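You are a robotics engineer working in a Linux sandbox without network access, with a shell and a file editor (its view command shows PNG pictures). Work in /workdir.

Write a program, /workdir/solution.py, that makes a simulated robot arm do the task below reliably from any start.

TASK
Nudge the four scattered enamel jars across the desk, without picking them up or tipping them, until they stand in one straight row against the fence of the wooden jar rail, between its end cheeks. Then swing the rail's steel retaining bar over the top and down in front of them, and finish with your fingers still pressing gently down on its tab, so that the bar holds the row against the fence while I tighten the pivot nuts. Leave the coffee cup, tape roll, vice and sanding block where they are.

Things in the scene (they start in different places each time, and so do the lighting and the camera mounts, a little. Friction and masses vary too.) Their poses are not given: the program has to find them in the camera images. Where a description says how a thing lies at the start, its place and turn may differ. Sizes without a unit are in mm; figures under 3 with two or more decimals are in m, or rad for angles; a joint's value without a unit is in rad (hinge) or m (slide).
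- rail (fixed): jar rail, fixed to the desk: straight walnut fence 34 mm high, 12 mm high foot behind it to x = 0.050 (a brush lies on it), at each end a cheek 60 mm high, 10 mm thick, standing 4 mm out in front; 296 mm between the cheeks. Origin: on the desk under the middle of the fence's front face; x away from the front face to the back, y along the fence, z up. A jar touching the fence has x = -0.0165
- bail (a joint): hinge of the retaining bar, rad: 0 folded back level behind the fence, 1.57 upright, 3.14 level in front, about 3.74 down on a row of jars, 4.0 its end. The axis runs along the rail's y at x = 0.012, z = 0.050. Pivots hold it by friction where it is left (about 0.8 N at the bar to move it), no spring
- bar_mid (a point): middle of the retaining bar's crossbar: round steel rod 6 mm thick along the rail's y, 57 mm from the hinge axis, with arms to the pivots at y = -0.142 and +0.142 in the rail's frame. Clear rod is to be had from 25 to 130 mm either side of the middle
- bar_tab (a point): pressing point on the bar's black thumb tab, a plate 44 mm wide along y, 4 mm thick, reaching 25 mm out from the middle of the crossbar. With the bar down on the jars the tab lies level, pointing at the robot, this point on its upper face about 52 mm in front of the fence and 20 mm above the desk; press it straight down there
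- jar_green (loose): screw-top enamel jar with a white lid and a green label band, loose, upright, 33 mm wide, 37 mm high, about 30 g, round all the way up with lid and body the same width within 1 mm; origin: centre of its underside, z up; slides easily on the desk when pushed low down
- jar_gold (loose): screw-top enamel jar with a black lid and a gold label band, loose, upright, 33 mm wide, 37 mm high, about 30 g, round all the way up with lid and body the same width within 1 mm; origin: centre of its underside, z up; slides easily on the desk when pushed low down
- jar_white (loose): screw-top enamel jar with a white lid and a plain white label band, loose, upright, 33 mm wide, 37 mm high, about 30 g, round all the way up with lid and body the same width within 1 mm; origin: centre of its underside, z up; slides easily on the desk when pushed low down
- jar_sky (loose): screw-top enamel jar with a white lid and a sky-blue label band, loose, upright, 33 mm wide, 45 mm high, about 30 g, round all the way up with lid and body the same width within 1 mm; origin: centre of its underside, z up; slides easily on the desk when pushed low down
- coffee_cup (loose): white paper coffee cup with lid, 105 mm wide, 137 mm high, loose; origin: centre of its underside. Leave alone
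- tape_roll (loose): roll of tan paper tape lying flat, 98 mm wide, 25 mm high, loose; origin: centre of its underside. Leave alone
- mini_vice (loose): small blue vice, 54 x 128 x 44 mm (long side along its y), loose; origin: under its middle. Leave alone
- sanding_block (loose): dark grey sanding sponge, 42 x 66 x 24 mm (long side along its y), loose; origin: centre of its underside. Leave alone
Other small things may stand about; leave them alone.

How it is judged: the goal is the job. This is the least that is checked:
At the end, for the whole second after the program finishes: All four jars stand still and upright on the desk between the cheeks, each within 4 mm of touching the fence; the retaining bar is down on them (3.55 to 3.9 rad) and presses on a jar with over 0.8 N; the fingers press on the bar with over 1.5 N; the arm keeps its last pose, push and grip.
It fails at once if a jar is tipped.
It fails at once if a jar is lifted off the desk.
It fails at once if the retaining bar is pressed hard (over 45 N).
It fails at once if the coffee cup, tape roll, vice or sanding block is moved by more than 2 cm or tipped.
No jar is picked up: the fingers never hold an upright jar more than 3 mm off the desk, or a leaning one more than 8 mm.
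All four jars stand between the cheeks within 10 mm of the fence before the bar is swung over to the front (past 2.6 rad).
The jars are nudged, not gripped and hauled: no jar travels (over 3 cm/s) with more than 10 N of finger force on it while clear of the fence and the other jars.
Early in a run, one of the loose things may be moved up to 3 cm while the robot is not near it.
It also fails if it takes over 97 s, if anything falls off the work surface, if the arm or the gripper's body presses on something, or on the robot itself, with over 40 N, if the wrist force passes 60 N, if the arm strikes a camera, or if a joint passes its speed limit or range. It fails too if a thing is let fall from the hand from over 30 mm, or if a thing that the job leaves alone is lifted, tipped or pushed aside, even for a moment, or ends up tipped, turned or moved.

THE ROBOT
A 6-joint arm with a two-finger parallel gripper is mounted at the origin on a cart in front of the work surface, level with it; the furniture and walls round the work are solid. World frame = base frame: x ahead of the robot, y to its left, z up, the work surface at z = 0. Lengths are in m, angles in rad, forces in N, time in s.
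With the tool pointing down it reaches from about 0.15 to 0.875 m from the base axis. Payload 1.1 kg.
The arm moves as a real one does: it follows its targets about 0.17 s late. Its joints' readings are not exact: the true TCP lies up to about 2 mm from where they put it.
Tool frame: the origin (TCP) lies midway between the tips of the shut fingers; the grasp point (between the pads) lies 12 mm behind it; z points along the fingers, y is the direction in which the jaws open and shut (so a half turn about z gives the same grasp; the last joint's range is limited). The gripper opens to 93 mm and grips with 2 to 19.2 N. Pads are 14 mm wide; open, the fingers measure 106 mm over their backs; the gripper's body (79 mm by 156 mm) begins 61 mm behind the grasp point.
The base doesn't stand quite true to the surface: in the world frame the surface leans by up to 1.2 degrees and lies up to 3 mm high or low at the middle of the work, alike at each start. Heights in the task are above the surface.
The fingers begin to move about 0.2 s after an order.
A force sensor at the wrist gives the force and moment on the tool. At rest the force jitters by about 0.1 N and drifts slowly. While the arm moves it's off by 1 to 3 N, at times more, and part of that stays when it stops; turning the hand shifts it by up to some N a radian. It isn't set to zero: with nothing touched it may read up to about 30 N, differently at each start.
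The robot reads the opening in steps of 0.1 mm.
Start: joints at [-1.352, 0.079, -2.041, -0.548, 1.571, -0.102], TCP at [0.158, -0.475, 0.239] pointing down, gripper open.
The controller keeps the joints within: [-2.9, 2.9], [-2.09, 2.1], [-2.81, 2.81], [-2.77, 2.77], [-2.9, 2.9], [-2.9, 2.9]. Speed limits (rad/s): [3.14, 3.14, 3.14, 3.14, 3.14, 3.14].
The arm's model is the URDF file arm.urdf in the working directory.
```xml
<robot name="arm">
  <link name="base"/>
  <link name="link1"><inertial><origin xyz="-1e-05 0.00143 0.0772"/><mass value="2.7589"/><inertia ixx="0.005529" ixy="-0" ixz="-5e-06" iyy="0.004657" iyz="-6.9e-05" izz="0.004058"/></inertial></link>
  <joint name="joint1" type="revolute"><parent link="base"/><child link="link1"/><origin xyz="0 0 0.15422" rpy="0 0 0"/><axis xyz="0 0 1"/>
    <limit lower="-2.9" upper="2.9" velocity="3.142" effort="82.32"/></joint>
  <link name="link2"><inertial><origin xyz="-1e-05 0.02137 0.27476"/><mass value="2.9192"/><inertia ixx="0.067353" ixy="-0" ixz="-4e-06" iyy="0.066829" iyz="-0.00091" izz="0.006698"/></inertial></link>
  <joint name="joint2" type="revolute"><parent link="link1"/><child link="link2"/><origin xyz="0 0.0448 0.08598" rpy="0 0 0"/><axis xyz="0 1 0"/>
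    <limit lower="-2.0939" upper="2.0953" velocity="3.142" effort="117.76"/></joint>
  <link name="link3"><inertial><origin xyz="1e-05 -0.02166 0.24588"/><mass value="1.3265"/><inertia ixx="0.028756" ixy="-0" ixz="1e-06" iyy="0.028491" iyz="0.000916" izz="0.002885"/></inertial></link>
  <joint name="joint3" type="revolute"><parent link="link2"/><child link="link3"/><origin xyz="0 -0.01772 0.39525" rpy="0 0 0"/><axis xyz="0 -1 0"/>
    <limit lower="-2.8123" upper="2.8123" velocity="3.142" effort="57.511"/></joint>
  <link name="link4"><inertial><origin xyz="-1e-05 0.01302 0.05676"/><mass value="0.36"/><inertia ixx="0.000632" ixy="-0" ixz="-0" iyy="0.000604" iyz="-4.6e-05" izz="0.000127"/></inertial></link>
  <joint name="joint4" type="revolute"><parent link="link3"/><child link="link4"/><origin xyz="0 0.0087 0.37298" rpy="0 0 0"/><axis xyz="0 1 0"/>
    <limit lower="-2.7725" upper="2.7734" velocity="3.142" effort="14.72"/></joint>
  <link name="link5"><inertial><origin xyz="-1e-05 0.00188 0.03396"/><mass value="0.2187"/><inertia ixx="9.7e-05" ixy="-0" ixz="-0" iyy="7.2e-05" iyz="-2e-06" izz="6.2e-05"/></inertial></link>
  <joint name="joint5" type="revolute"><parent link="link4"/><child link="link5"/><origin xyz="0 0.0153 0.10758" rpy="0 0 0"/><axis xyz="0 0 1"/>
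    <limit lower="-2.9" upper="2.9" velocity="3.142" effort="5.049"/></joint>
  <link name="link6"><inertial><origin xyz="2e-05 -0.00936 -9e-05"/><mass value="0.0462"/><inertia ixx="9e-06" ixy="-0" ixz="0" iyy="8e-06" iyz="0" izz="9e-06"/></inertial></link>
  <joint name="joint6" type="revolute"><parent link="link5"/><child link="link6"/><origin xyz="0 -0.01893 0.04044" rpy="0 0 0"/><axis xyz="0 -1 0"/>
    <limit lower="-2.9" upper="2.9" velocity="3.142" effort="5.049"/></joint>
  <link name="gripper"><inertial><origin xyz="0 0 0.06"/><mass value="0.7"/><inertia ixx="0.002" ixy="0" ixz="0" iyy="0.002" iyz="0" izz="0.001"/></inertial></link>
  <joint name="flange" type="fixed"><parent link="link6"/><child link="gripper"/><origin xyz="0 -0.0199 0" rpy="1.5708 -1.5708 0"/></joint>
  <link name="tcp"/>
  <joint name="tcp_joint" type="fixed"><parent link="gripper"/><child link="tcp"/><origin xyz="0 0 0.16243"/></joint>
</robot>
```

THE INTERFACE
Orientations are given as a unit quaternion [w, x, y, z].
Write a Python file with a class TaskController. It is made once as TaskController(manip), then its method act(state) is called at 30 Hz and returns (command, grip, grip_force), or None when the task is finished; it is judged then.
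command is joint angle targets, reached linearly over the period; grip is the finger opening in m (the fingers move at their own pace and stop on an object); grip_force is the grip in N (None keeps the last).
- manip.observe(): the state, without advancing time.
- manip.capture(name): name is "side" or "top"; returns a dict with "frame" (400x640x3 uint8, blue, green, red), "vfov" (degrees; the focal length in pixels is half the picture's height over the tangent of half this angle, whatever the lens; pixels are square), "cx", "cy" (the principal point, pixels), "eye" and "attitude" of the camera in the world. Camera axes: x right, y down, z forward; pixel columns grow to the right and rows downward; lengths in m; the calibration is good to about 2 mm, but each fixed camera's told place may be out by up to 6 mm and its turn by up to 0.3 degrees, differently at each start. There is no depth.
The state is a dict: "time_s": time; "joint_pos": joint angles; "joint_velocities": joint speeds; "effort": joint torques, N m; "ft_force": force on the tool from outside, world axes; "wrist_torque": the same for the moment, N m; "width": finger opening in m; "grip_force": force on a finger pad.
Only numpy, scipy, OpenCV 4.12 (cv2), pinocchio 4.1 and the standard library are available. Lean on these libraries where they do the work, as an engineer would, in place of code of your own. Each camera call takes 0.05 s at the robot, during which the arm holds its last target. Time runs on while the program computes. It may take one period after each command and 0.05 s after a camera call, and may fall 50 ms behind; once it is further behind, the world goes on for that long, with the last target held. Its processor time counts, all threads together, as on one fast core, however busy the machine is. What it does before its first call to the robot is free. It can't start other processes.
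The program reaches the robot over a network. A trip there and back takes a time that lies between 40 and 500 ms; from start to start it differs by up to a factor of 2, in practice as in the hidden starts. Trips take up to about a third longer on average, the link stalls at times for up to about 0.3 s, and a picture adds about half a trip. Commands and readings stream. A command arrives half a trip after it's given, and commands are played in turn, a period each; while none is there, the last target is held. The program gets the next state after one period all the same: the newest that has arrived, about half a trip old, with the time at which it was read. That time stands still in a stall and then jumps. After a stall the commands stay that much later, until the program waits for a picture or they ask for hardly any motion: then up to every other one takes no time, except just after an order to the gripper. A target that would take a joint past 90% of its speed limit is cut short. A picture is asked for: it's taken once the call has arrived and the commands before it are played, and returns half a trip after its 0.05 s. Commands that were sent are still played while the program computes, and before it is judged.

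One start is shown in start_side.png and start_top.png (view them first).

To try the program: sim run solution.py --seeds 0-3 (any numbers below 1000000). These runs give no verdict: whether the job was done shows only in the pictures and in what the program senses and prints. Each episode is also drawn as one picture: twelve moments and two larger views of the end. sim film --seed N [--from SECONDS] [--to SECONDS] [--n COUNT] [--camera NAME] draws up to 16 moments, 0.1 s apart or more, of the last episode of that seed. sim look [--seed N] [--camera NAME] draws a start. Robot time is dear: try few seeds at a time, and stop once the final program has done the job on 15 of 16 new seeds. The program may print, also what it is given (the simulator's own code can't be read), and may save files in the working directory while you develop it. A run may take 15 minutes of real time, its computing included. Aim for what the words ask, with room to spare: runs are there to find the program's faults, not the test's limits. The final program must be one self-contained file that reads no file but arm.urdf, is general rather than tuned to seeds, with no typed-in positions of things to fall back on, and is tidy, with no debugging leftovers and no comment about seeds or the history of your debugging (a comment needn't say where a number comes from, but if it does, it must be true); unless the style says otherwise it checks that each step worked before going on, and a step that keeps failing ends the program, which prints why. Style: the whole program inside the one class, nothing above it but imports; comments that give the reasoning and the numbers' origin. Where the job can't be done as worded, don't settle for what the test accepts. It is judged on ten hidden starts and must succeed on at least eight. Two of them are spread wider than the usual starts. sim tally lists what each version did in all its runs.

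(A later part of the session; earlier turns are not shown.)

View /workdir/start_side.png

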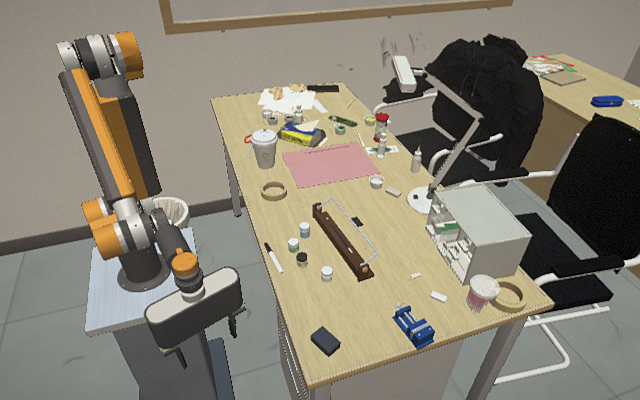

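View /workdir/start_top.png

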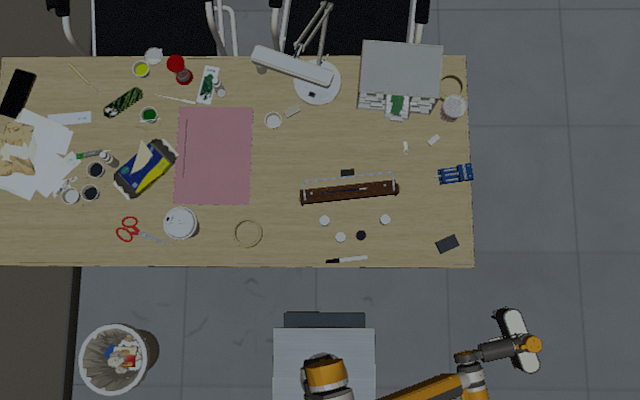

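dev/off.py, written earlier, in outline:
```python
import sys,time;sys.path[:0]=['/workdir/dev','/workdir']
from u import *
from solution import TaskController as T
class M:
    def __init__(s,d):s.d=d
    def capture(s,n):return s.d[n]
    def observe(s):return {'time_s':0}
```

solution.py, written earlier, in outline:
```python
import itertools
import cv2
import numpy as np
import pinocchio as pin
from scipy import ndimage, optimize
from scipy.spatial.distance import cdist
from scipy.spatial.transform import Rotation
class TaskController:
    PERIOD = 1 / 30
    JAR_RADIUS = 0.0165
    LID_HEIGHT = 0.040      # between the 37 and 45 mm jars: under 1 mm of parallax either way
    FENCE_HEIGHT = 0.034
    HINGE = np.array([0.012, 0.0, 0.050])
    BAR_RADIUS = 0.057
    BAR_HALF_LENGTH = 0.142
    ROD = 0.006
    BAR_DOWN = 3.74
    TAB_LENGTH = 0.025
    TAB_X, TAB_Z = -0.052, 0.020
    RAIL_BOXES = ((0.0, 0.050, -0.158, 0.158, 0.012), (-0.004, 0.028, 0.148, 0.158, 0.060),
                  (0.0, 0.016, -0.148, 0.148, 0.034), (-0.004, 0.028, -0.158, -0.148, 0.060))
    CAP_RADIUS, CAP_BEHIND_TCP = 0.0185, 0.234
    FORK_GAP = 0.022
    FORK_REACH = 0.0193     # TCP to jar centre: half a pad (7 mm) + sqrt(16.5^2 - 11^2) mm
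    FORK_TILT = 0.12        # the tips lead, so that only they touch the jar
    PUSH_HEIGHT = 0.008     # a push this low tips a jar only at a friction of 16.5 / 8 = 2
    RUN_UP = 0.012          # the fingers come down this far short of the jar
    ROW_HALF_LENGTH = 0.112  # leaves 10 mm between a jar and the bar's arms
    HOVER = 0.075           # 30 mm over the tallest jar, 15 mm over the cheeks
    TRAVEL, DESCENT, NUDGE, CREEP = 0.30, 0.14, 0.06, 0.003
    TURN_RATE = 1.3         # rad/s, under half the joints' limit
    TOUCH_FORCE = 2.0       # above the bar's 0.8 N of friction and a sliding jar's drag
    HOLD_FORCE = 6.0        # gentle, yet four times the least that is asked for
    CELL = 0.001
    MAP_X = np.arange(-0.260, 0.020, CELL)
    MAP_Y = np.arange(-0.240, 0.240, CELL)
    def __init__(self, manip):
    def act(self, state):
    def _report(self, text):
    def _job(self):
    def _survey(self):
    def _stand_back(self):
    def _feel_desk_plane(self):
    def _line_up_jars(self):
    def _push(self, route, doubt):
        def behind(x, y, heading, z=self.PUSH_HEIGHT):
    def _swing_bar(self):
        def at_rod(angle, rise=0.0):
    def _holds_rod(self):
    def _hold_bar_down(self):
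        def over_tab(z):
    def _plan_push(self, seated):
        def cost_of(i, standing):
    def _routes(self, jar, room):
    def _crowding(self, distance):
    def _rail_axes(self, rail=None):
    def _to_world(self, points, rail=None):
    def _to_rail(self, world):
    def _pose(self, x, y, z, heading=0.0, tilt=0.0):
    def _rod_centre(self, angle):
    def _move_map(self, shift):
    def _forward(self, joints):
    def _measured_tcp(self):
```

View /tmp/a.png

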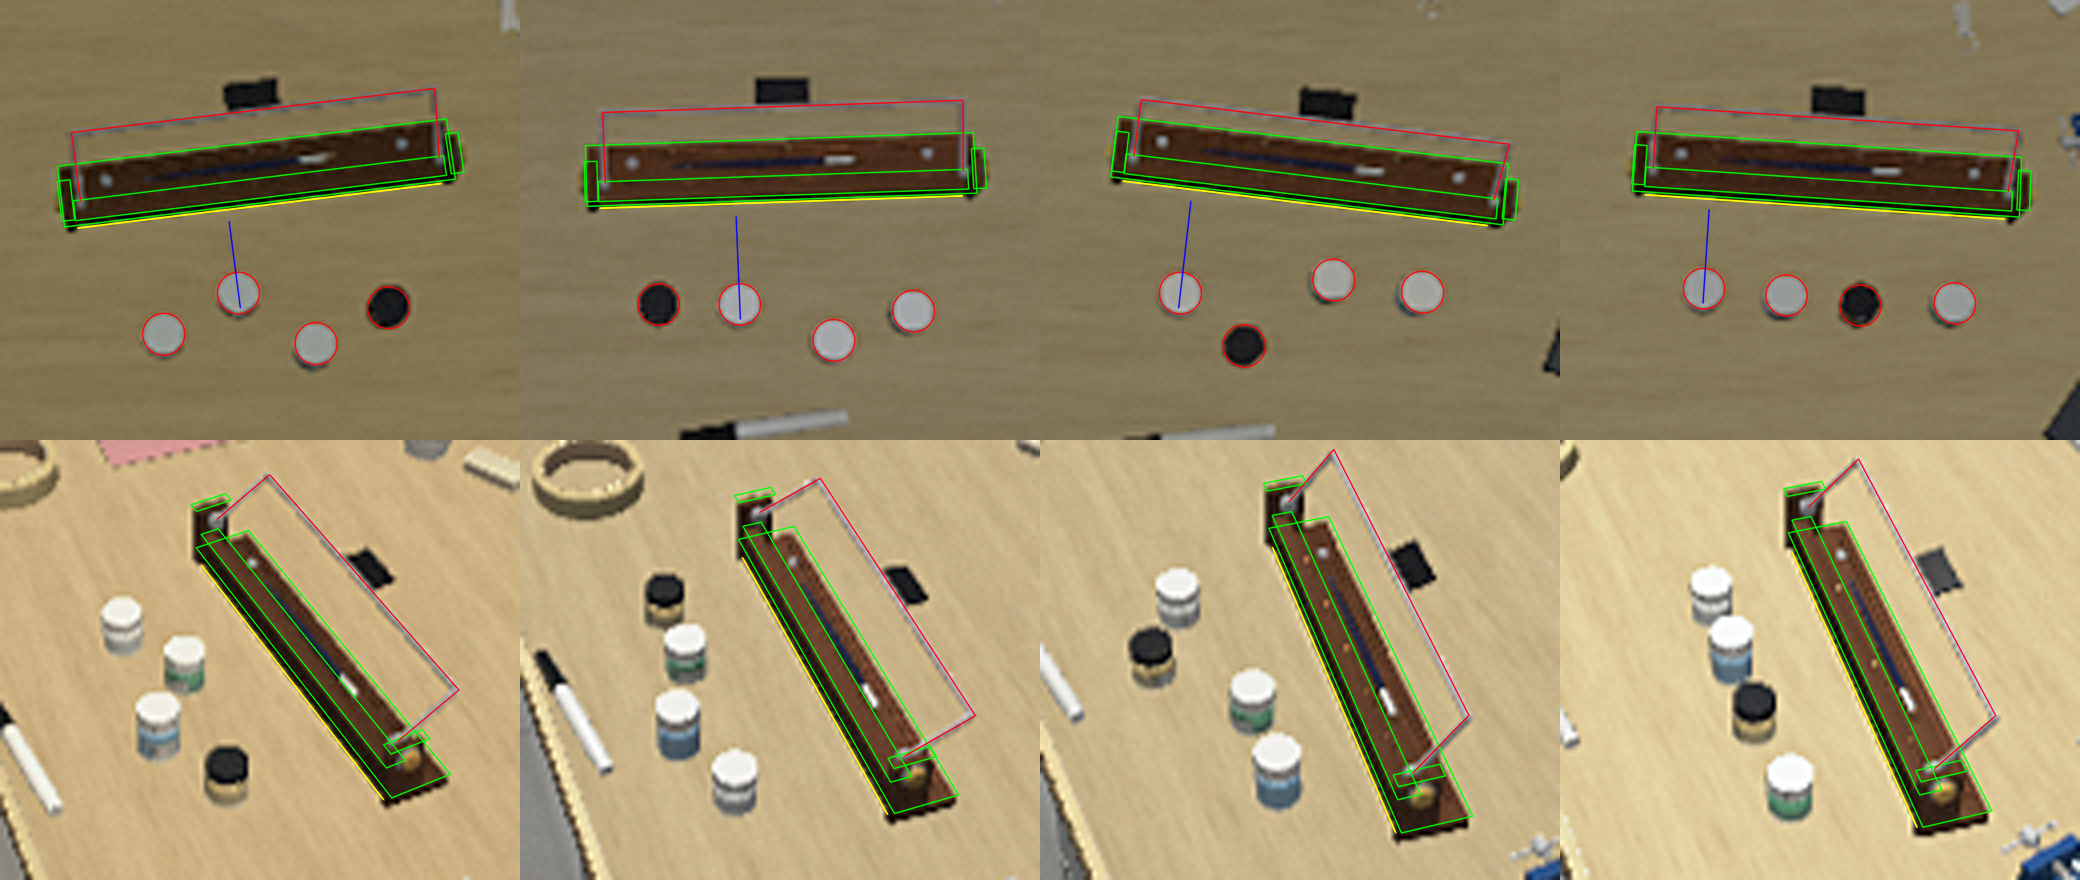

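```bash
cd /workdir; cat > dev/off2.py <<'E'
from off import *
import solution
rng=np.random.default_rng(0);ims=[];ims2=[]
orig=T._disc_score
for s in range(60):
    d={n:dict(G[0][n],frame=cv2.imread(f'/workdir/dev/looks/{n}_{s}.png')) for n in ('top','side')}
    c=T(M(d));c.desk_height=.002;c.desk_lean=.018
    sc=[]
    c._disc_score=lambda im,r:(sc.append(orig(c,im,r)),sc[-1].copy())[1]
    try:
        ph=c._photo('top');g=c._spot_rail(ph);c.rail=c._fit_rail(ph,g);c.jars=c._find_jars(ph,-1)
        idx=((c.jars-[c.MAP_X[0],c.MAP_Y[0]])/c.CELL).round().astype(int)
        v=[sc[k==3][tuple(i)] for k,i in enumerate(idx)]
        for k,i in enumerate(idx): cv2.circle(sc[k==3],(int(i[1]),int(i[0])),28,0,-1)
        r=c._plan_push(np.zeros(4,bool));top=c.rail.copy()
        ps=c._photo('side');c.rail=c._fit_rail(ps,c._spot_rail(ps));a=c._find_bar_angle(ps)
        ims2.append(overlay(c,ps,c.rail,a,Z=2));c.rail=top
        print(s,c.rail,np.array(v),'next %.2f %.2f'%(sc[0].max(),sc[1].max()),'bar %.2f'%a,'x',c.jars[:,0].min().round(3),c.jars[:,0].max().round(3),'y',abs(c.jars[:,1]).max().round(3),'dy',np.diff(np.sort(c.jars[:,1])).min().round(3))
    except RuntimeError as e: print(s,'FAIL',e)
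cv2.imwrite('/tmp/a.png',np.vstack([np.hstack(ims2[i*7:i*7+7]) for i in range(len(ims2)//7)]))
E
cd dev; OMP_NUM_THREADS=1 python3 off2.py
```

View /tmp/a.png

```text
Error:   File arm.urdf does not exist
         at line 58 in /project/urdfdom/urdf_parser/src/model.cpp
Traceback (most recent call last):
  File "/workdir/dev/off2.py", line 7, in <module>
    c=T(M(d));c.desk_height=.002;c.desk_lean=.018
  File "/workdir/solution.py", line 66, in __init__
    self.model = pin.buildModelFromUrdf("arm.urdf")
                 ~~~~~~~~~~~~~~~~~~~~~~^^^^^^^^^^^^
ValueError: The file arm.urdf does not contain a valid URDF model.
```

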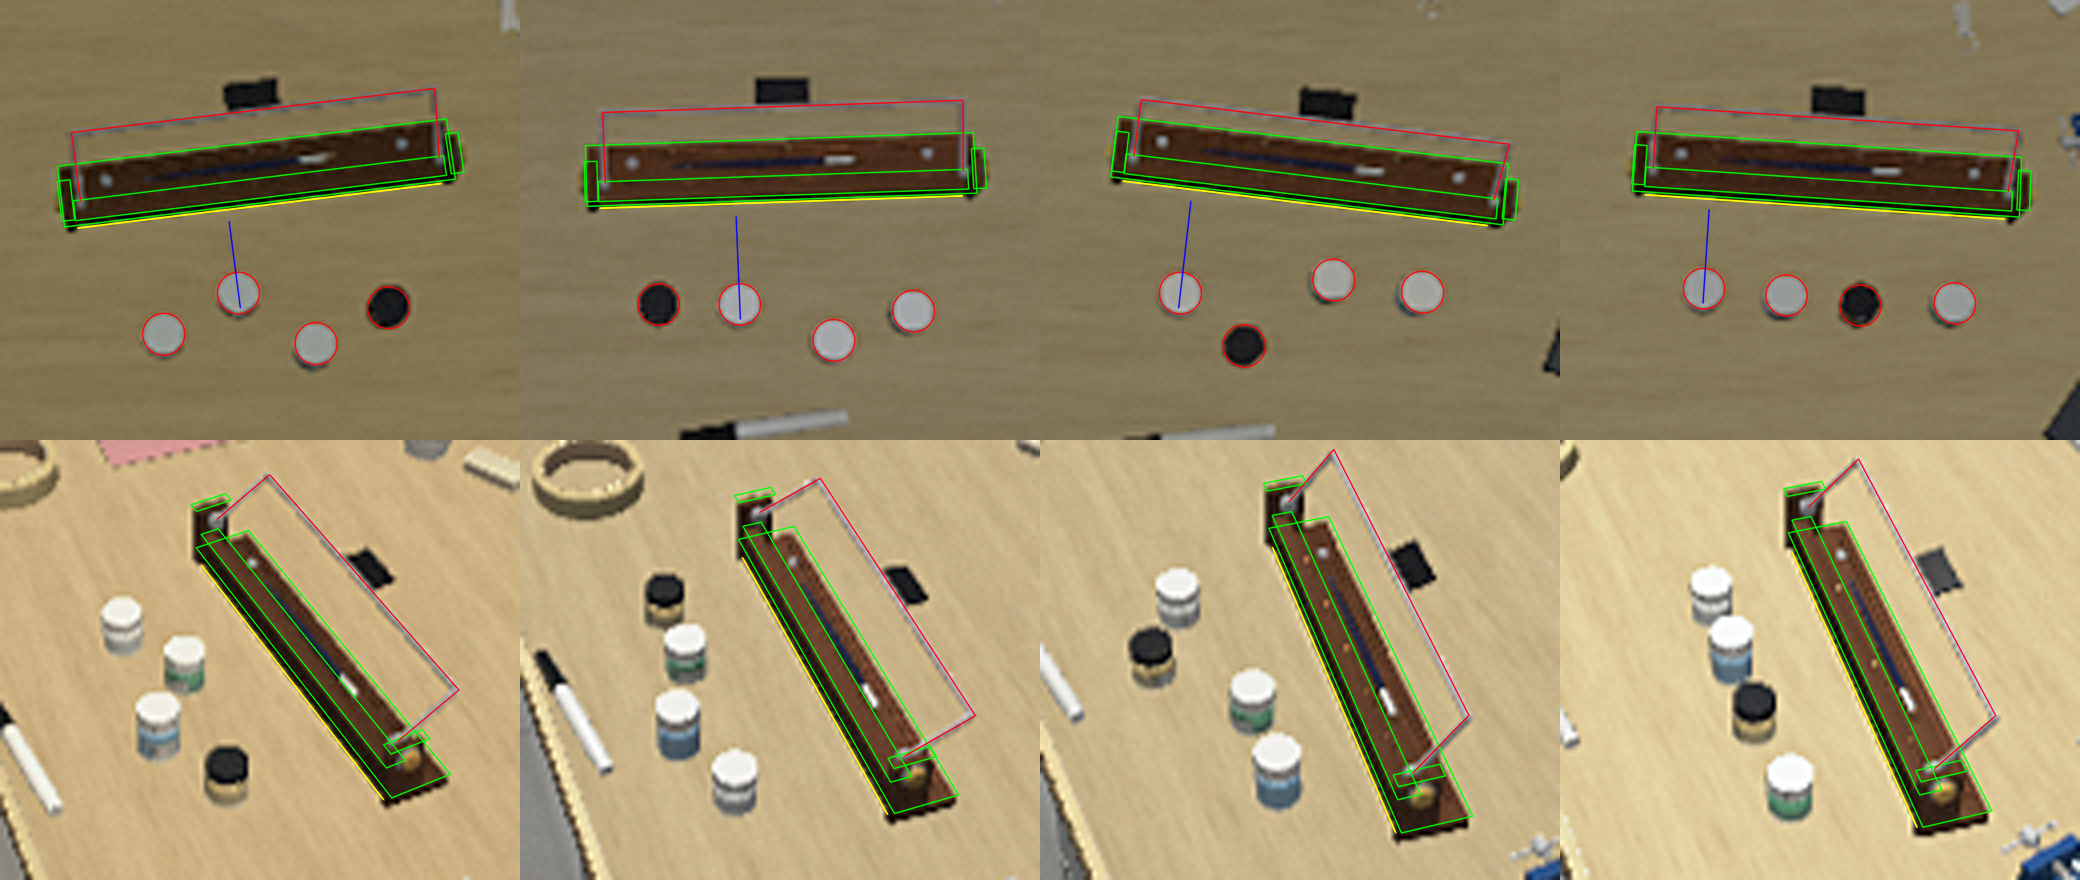

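```bash
cd /workdir; OMP_NUM_THREADS=1 python3 dev/off2.py
```

```text
0 [ 0.52  -0.179 -0.143] [0.889 0.886 0.877 0.845] next 0.33 0.40 bar 0.93 x -0.123 -0.063 y 0.094 dy 0.053
1 [ 0.58  -0.051  0.106] [0.886 0.882 0.881 0.81 ] next 0.33 0.39 bar 0.55 x -0.122 -0.074 y 0.09 dy 0.054
2 [ 0.573 -0.145 -0.087] [0.885 0.874 0.867 0.816] next 0.30 0.40 bar 0.86 x -0.083 -0.076 y 0.103 dy 0.059
3 [ 0.532 -0.096  0.016] [0.897 0.896 0.89  0.844] next 0.31 0.38 bar 0.28 x -0.116 -0.083 y 0.102 dy 0.063
4 [ 0.563 -0.022 -0.092] [0.853 0.853 0.843 0.811] next 0.34 0.37 bar 0.76 x -0.097 -0.063 y 0.09 dy 0.045
5 [ 0.573 -0.107 -0.055] [0.831 0.827 0.821 0.795] next 0.34 0.39 bar 0.21 x -0.095 -0.058 y 0.101 dy 0.057
6 [ 0.565 -0.087 -0.069] [0.841 0.84  0.81  0.83 ] next 0.33 0.40 bar 1.04 x -0.117 -0.058 y 0.104 dy 0.05
7 [ 0.609 -0.097 -0.071] [0.867 0.848 0.833 0.805] next 0.43 0.20 bar 0.53 x -0.099 -0.069 y 0.109 dy 0.068
8 [ 0.542 -0.049  0.075] [0.891 0.884 0.88  0.82 ] next 0.32 0.39 bar 0.94 x -0.109 -0.085 y 0.098 dy 0.057
9 [ 0.6   -0.15   0.036] [0.837 0.836 0.82  0.783] next 0.52 0.56 bar 0.87 x -0.094 -0.067 y 0.09 dy 0.049
10 [ 0.606 -0.095 -0.078] [0.887 0.873 0.859 0.791] next 0.39 0.39 bar 0.66 x -0.114 -0.061 y 0.092 dy 0.048
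11 [ 0.575 -0.101 -0.14 ] [0.872 0.872 0.866 0.827] next 0.42 0.21 bar 0.24 x -0.108 -0.063 y 0.107 dy 0.059
12 [ 0.581  0.048 -0.126] [0.85  0.837 0.836 0.836] next 0.35 0.32 bar 0.74 x -0.107 -0.063 y 0.092 dy 0.048
13 [ 0.572  0.028 -0.056] [0.847 0.844 0.836 0.825] next 0.32 0.38 bar 0.21 x -0.118 -0.064 y 0.106 dy 0.057
14 [ 0.609 -0.027  0.093] [0.875 0.874 0.868 0.829] next 0.06 0.22 bar 0.73 x -0.087 -0.079 y 0.108 dy 0.057
15 [ 0.564 -0.081 -0.118] [0.826 0.82  0.819 0.818] next 0.35 0.40 bar 0.86 x -0.117 -0.061 y 0.099 dy 0.046
16 [ 0.546 -0.171 -0.052] [0.823 0.822 0.805 0.805] next 0.32 0.41 bar 0.74 x -0.122 -0.07 y 0.093 dy 0.045
17 [ 0.607 -0.046 -0.031] [0.882 0.88  0.876 0.822] next 0.46 0.53 bar 0.28 x -0.125 -0.061 y 0.099 dy 0.044
18 [ 0.581 -0.004 -0.108] [0.889 0.887 0.879 0.846] next 0.30 0.35 bar 1.05 x -0.116 -0.065 y 0.099 dy 0.055
19 [ 0.562 -0.1   -0.104] [0.868 0.857 0.851 0.793] next 0.31 0.37 bar 0.57 x -0.093 -0.063 y 0.101 dy 0.059
20 [0.593 0.    0.005] [0.863 0.855 0.848 0.837] next 0.36 0.52 bar 0.11 x -0.124 -0.096 y 0.104 dy 0.048
21 [ 0.521 -0.091 -0.143] [0.823 0.819 0.817 0.829] next 0.34 0.41 bar 0.81 x -0.112 -0.058 y 0.106 dy 0.06
22 [ 0.537 -0.157  0.003] [0.845 0.834 0.833 0.776] next 0.34 0.40 bar 0.74 x -0.115 -0.06 y 0.092 dy 0.053
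23 [ 0.568 -0.062 -0.141] [0.875 0.862 0.842 0.843] next 0.32 0.39 bar 0.75 x -0.096 -0.068 y 0.102 dy 0.06
24 [ 0.597 -0.151 -0.02 ] [0.842 0.837 0.819 0.827] next 0.34 0.57 bar 0.90 x -0.123 -0.072 y 0.095 dy 0.055
25 [ 0.566 -0.076 -0.071] [0.832 0.828 0.821 0.807] next 0.31 0.39 bar 0.25 x -0.112 -0.071 y 0.089 dy 0.05
26 [ 0.606 -0.143  0.036] [0.836 0.831 0.827 0.798] next 0.21 0.41 bar 0.96 x -0.111 -0.068 y 0.092 dy 0.056
27 [ 0.599  0.054 -0.083] [0.875 0.871 0.867 0.825] next 0.32 0.38 bar 0.93 x -0.105 -0.062 y 0.108 dy 0.061
28 [ 0.606  0.013 -0.107] [0.861 0.859 0.828 0.823] next 0.49 0.23 bar 0.29 x -0.118 -0.072 y 0.099 dy 0.052
29 [ 0.565  0.02  -0.075] [0.888 0.886 0.877 0.841] next 0.31 0.37 bar 0.40 x -0.121 -0.068 y 0.099 dy 0.052
30 [ 0.636  0.02  -0.015] [0.863 0.86  0.855 0.804] next 0.12 0.19 bar 0.93 x -0.096 -0.065 y 0.1 dy 0.062
31 [ 0.548 -0.143 -0.03 ] [0.855 0.84  0.838 0.848] next 0.32 0.41 bar 0.72 x -0.119 -0.101 y 0.108 dy 0.055
32 [ 0.576 -0.095 -0.057] [0.855 0.841 0.827 0.811] next 0.37 0.64 bar 0.88 x -0.11 -0.061 y 0.085 dy 0.048
33 [ 0.548 -0.122 -0.067] [0.847 0.841 0.838 0.821] next 0.34 0.41 bar 0.75 x -0.121 -0.088 y 0.096 dy 0.048
34 [ 0.598 -0.09   0.046] [0.852 0.845 0.83  0.821] next 0.31 0.40 bar 0.70 x -0.119 -0.062 y 0.094 dy 0.054
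35 [0.556 0.028 0.081] [0.869 0.863 0.844 0.823] next 0.29 0.34 bar 0.33 x -0.126 -0.066 y 0.099 dy 0.045
36 [ 0.549 -0.157 -0.033] [0.836 0.829 0.808 0.814] next 0.33 0.40 bar 0.78 x -0.112 -0.061 y 0.095 dy 0.058
37 [0.531 0.029 0.011] [0.849 0.844 0.829 0.846] next 0.35 0.40 bar 0.47 x -0.117 -0.076 y 0.085 dy 0.048
38 [0.594 0.013 0.013] [0.838 0.836 0.827 0.818] next 0.07 0.21 bar 0.96 x -0.123 -0.079 y 0.09 dy 0.048
39 [ 0.584  0.015 -0.047] [0.843 0.839 0.834 0.828] next 0.35 0.39 bar 0.77 x -0.109 -0.059 y 0.106 dy 0.051
40 [ 0.536 -0.14  -0.147] [0.853 0.845 0.836 0.831] next 0.33 0.39 bar 0.88 x -0.123 -0.064 y 0.105 dy 0.056
41 [ 0.53  -0.046  0.054] [0.893 0.887 0.884 0.825] next 0.33 0.38 bar 0.86 x -0.119 -0.085 y 0.102 dy 0.06
42 [ 0.563 -0.143 -0.038] [0.84  0.83  0.83  0.798] next 0.36 0.38 bar 0.36 x -0.115 -0.06 y 0.103 dy 0.057
43 [ 0.589 -0.025  0.084] [0.882 0.876 0.874 0.834] next 0.33 0.39 bar 0.82 x -0.108 -0.065 y 0.104 dy 0.051
44 [0.603 0.021 0.107] [0.878 0.875 0.875 0.84 ] next 0.09 0.15 bar 0.29 x -0.084 -0.064 y 0.103 dy 0.059
45 [0.525 0.041 0.068] [0.884 0.88  0.868 0.847] next 0.32 0.36 bar 0.70 x -0.088 -0.067 y 0.101 dy 0.058
46 [ 0.629 -0.037  0.026] [0.867 0.85  0.845 0.843] next 0.04 0.17 bar 0.91 x -0.12 -0.075 y 0.094 dy 0.057
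47 [ 0.569 -0.137 -0.079] [0.863 0.847 0.838 0.82 ] next 0.34 0.41 bar 0.94 x -0.115 -0.071 y 0.107 dy 0.06
48 [ 0.592 -0.03   0.051] [0.867 0.853 0.849 0.819] next 0.38 0.50 bar 0.73 x -0.108 -0.067 y 0.101 dy 0.052
49 [ 0.565 -0.053 -0.019] [0.847 0.834 0.826 0.822] next 0.32 0.46 bar 0.85 x -0.119 -0.076 y 0.103 dy 0.061
50 [0.553 0.006 0.077] [0.881 0.872 0.869 0.851] next 0.31 0.37 bar 0.41 x -0.117 -0.065 y 0.106 dy 0.043
51 [ 0.627 -0.078 -0.107] [0.852 0.849 0.837 0.804] next 0.17 0.41 bar 0.90 x -0.107 -0.076 y 0.106 dy 0.051
52 [ 0.557 -0.022 -0.13 ] [0.87  0.849 0.823 0.84 ] next 0.31 0.39 bar 0.73 x -0.119 -0.061 y 0.103 dy 0.06
53 [0.558 0.022 0.073] [0.892 0.891 0.889 0.825] next 0.33 0.34 bar 0.35 x -0.083 -0.076 y 0.09 dy 0.053
54 [ 0.544 -0.102 -0.003] [0.804 0.798 0.797 0.808] next 0.29 0.40 bar 0.38 x -0.11 -0.062 y 0.093 dy 0.05
55 [ 0.552  0.049 -0.065] [0.864 0.861 0.854 0.855] next 0.32 0.37 bar 0.69 x -0.104 -0.075 y 0.109 dy 0.054
56 [ 0.595 -0.067  0.061] [0.889 0.884 0.874 0.845] next 0.54 0.61 bar 0.82 x -0.121 -0.106 y 0.093 dy 0.048
57 [ 0.578 -0.017 -0.122] [0.856 0.848 0.846 0.827] next 0.51 0.50 bar 0.72 x -0.112 -0.064 y 0.098 dy 0.058
58 [ 0.607 -0.06  -0.099] [0.863 0.862 0.848 0.815] next 0.38 0.37 bar 0.92 x -0.112 -0.064 y 0.103 dy 0.058
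59 [ 0.538 -0.098 -0.032] [0.846 0.835 0.831 0.823] next 0.35 0.37 bar 0.21 x -0.114 -0.062 y 0.106 dy 0.053
```

View /tmp/a.png

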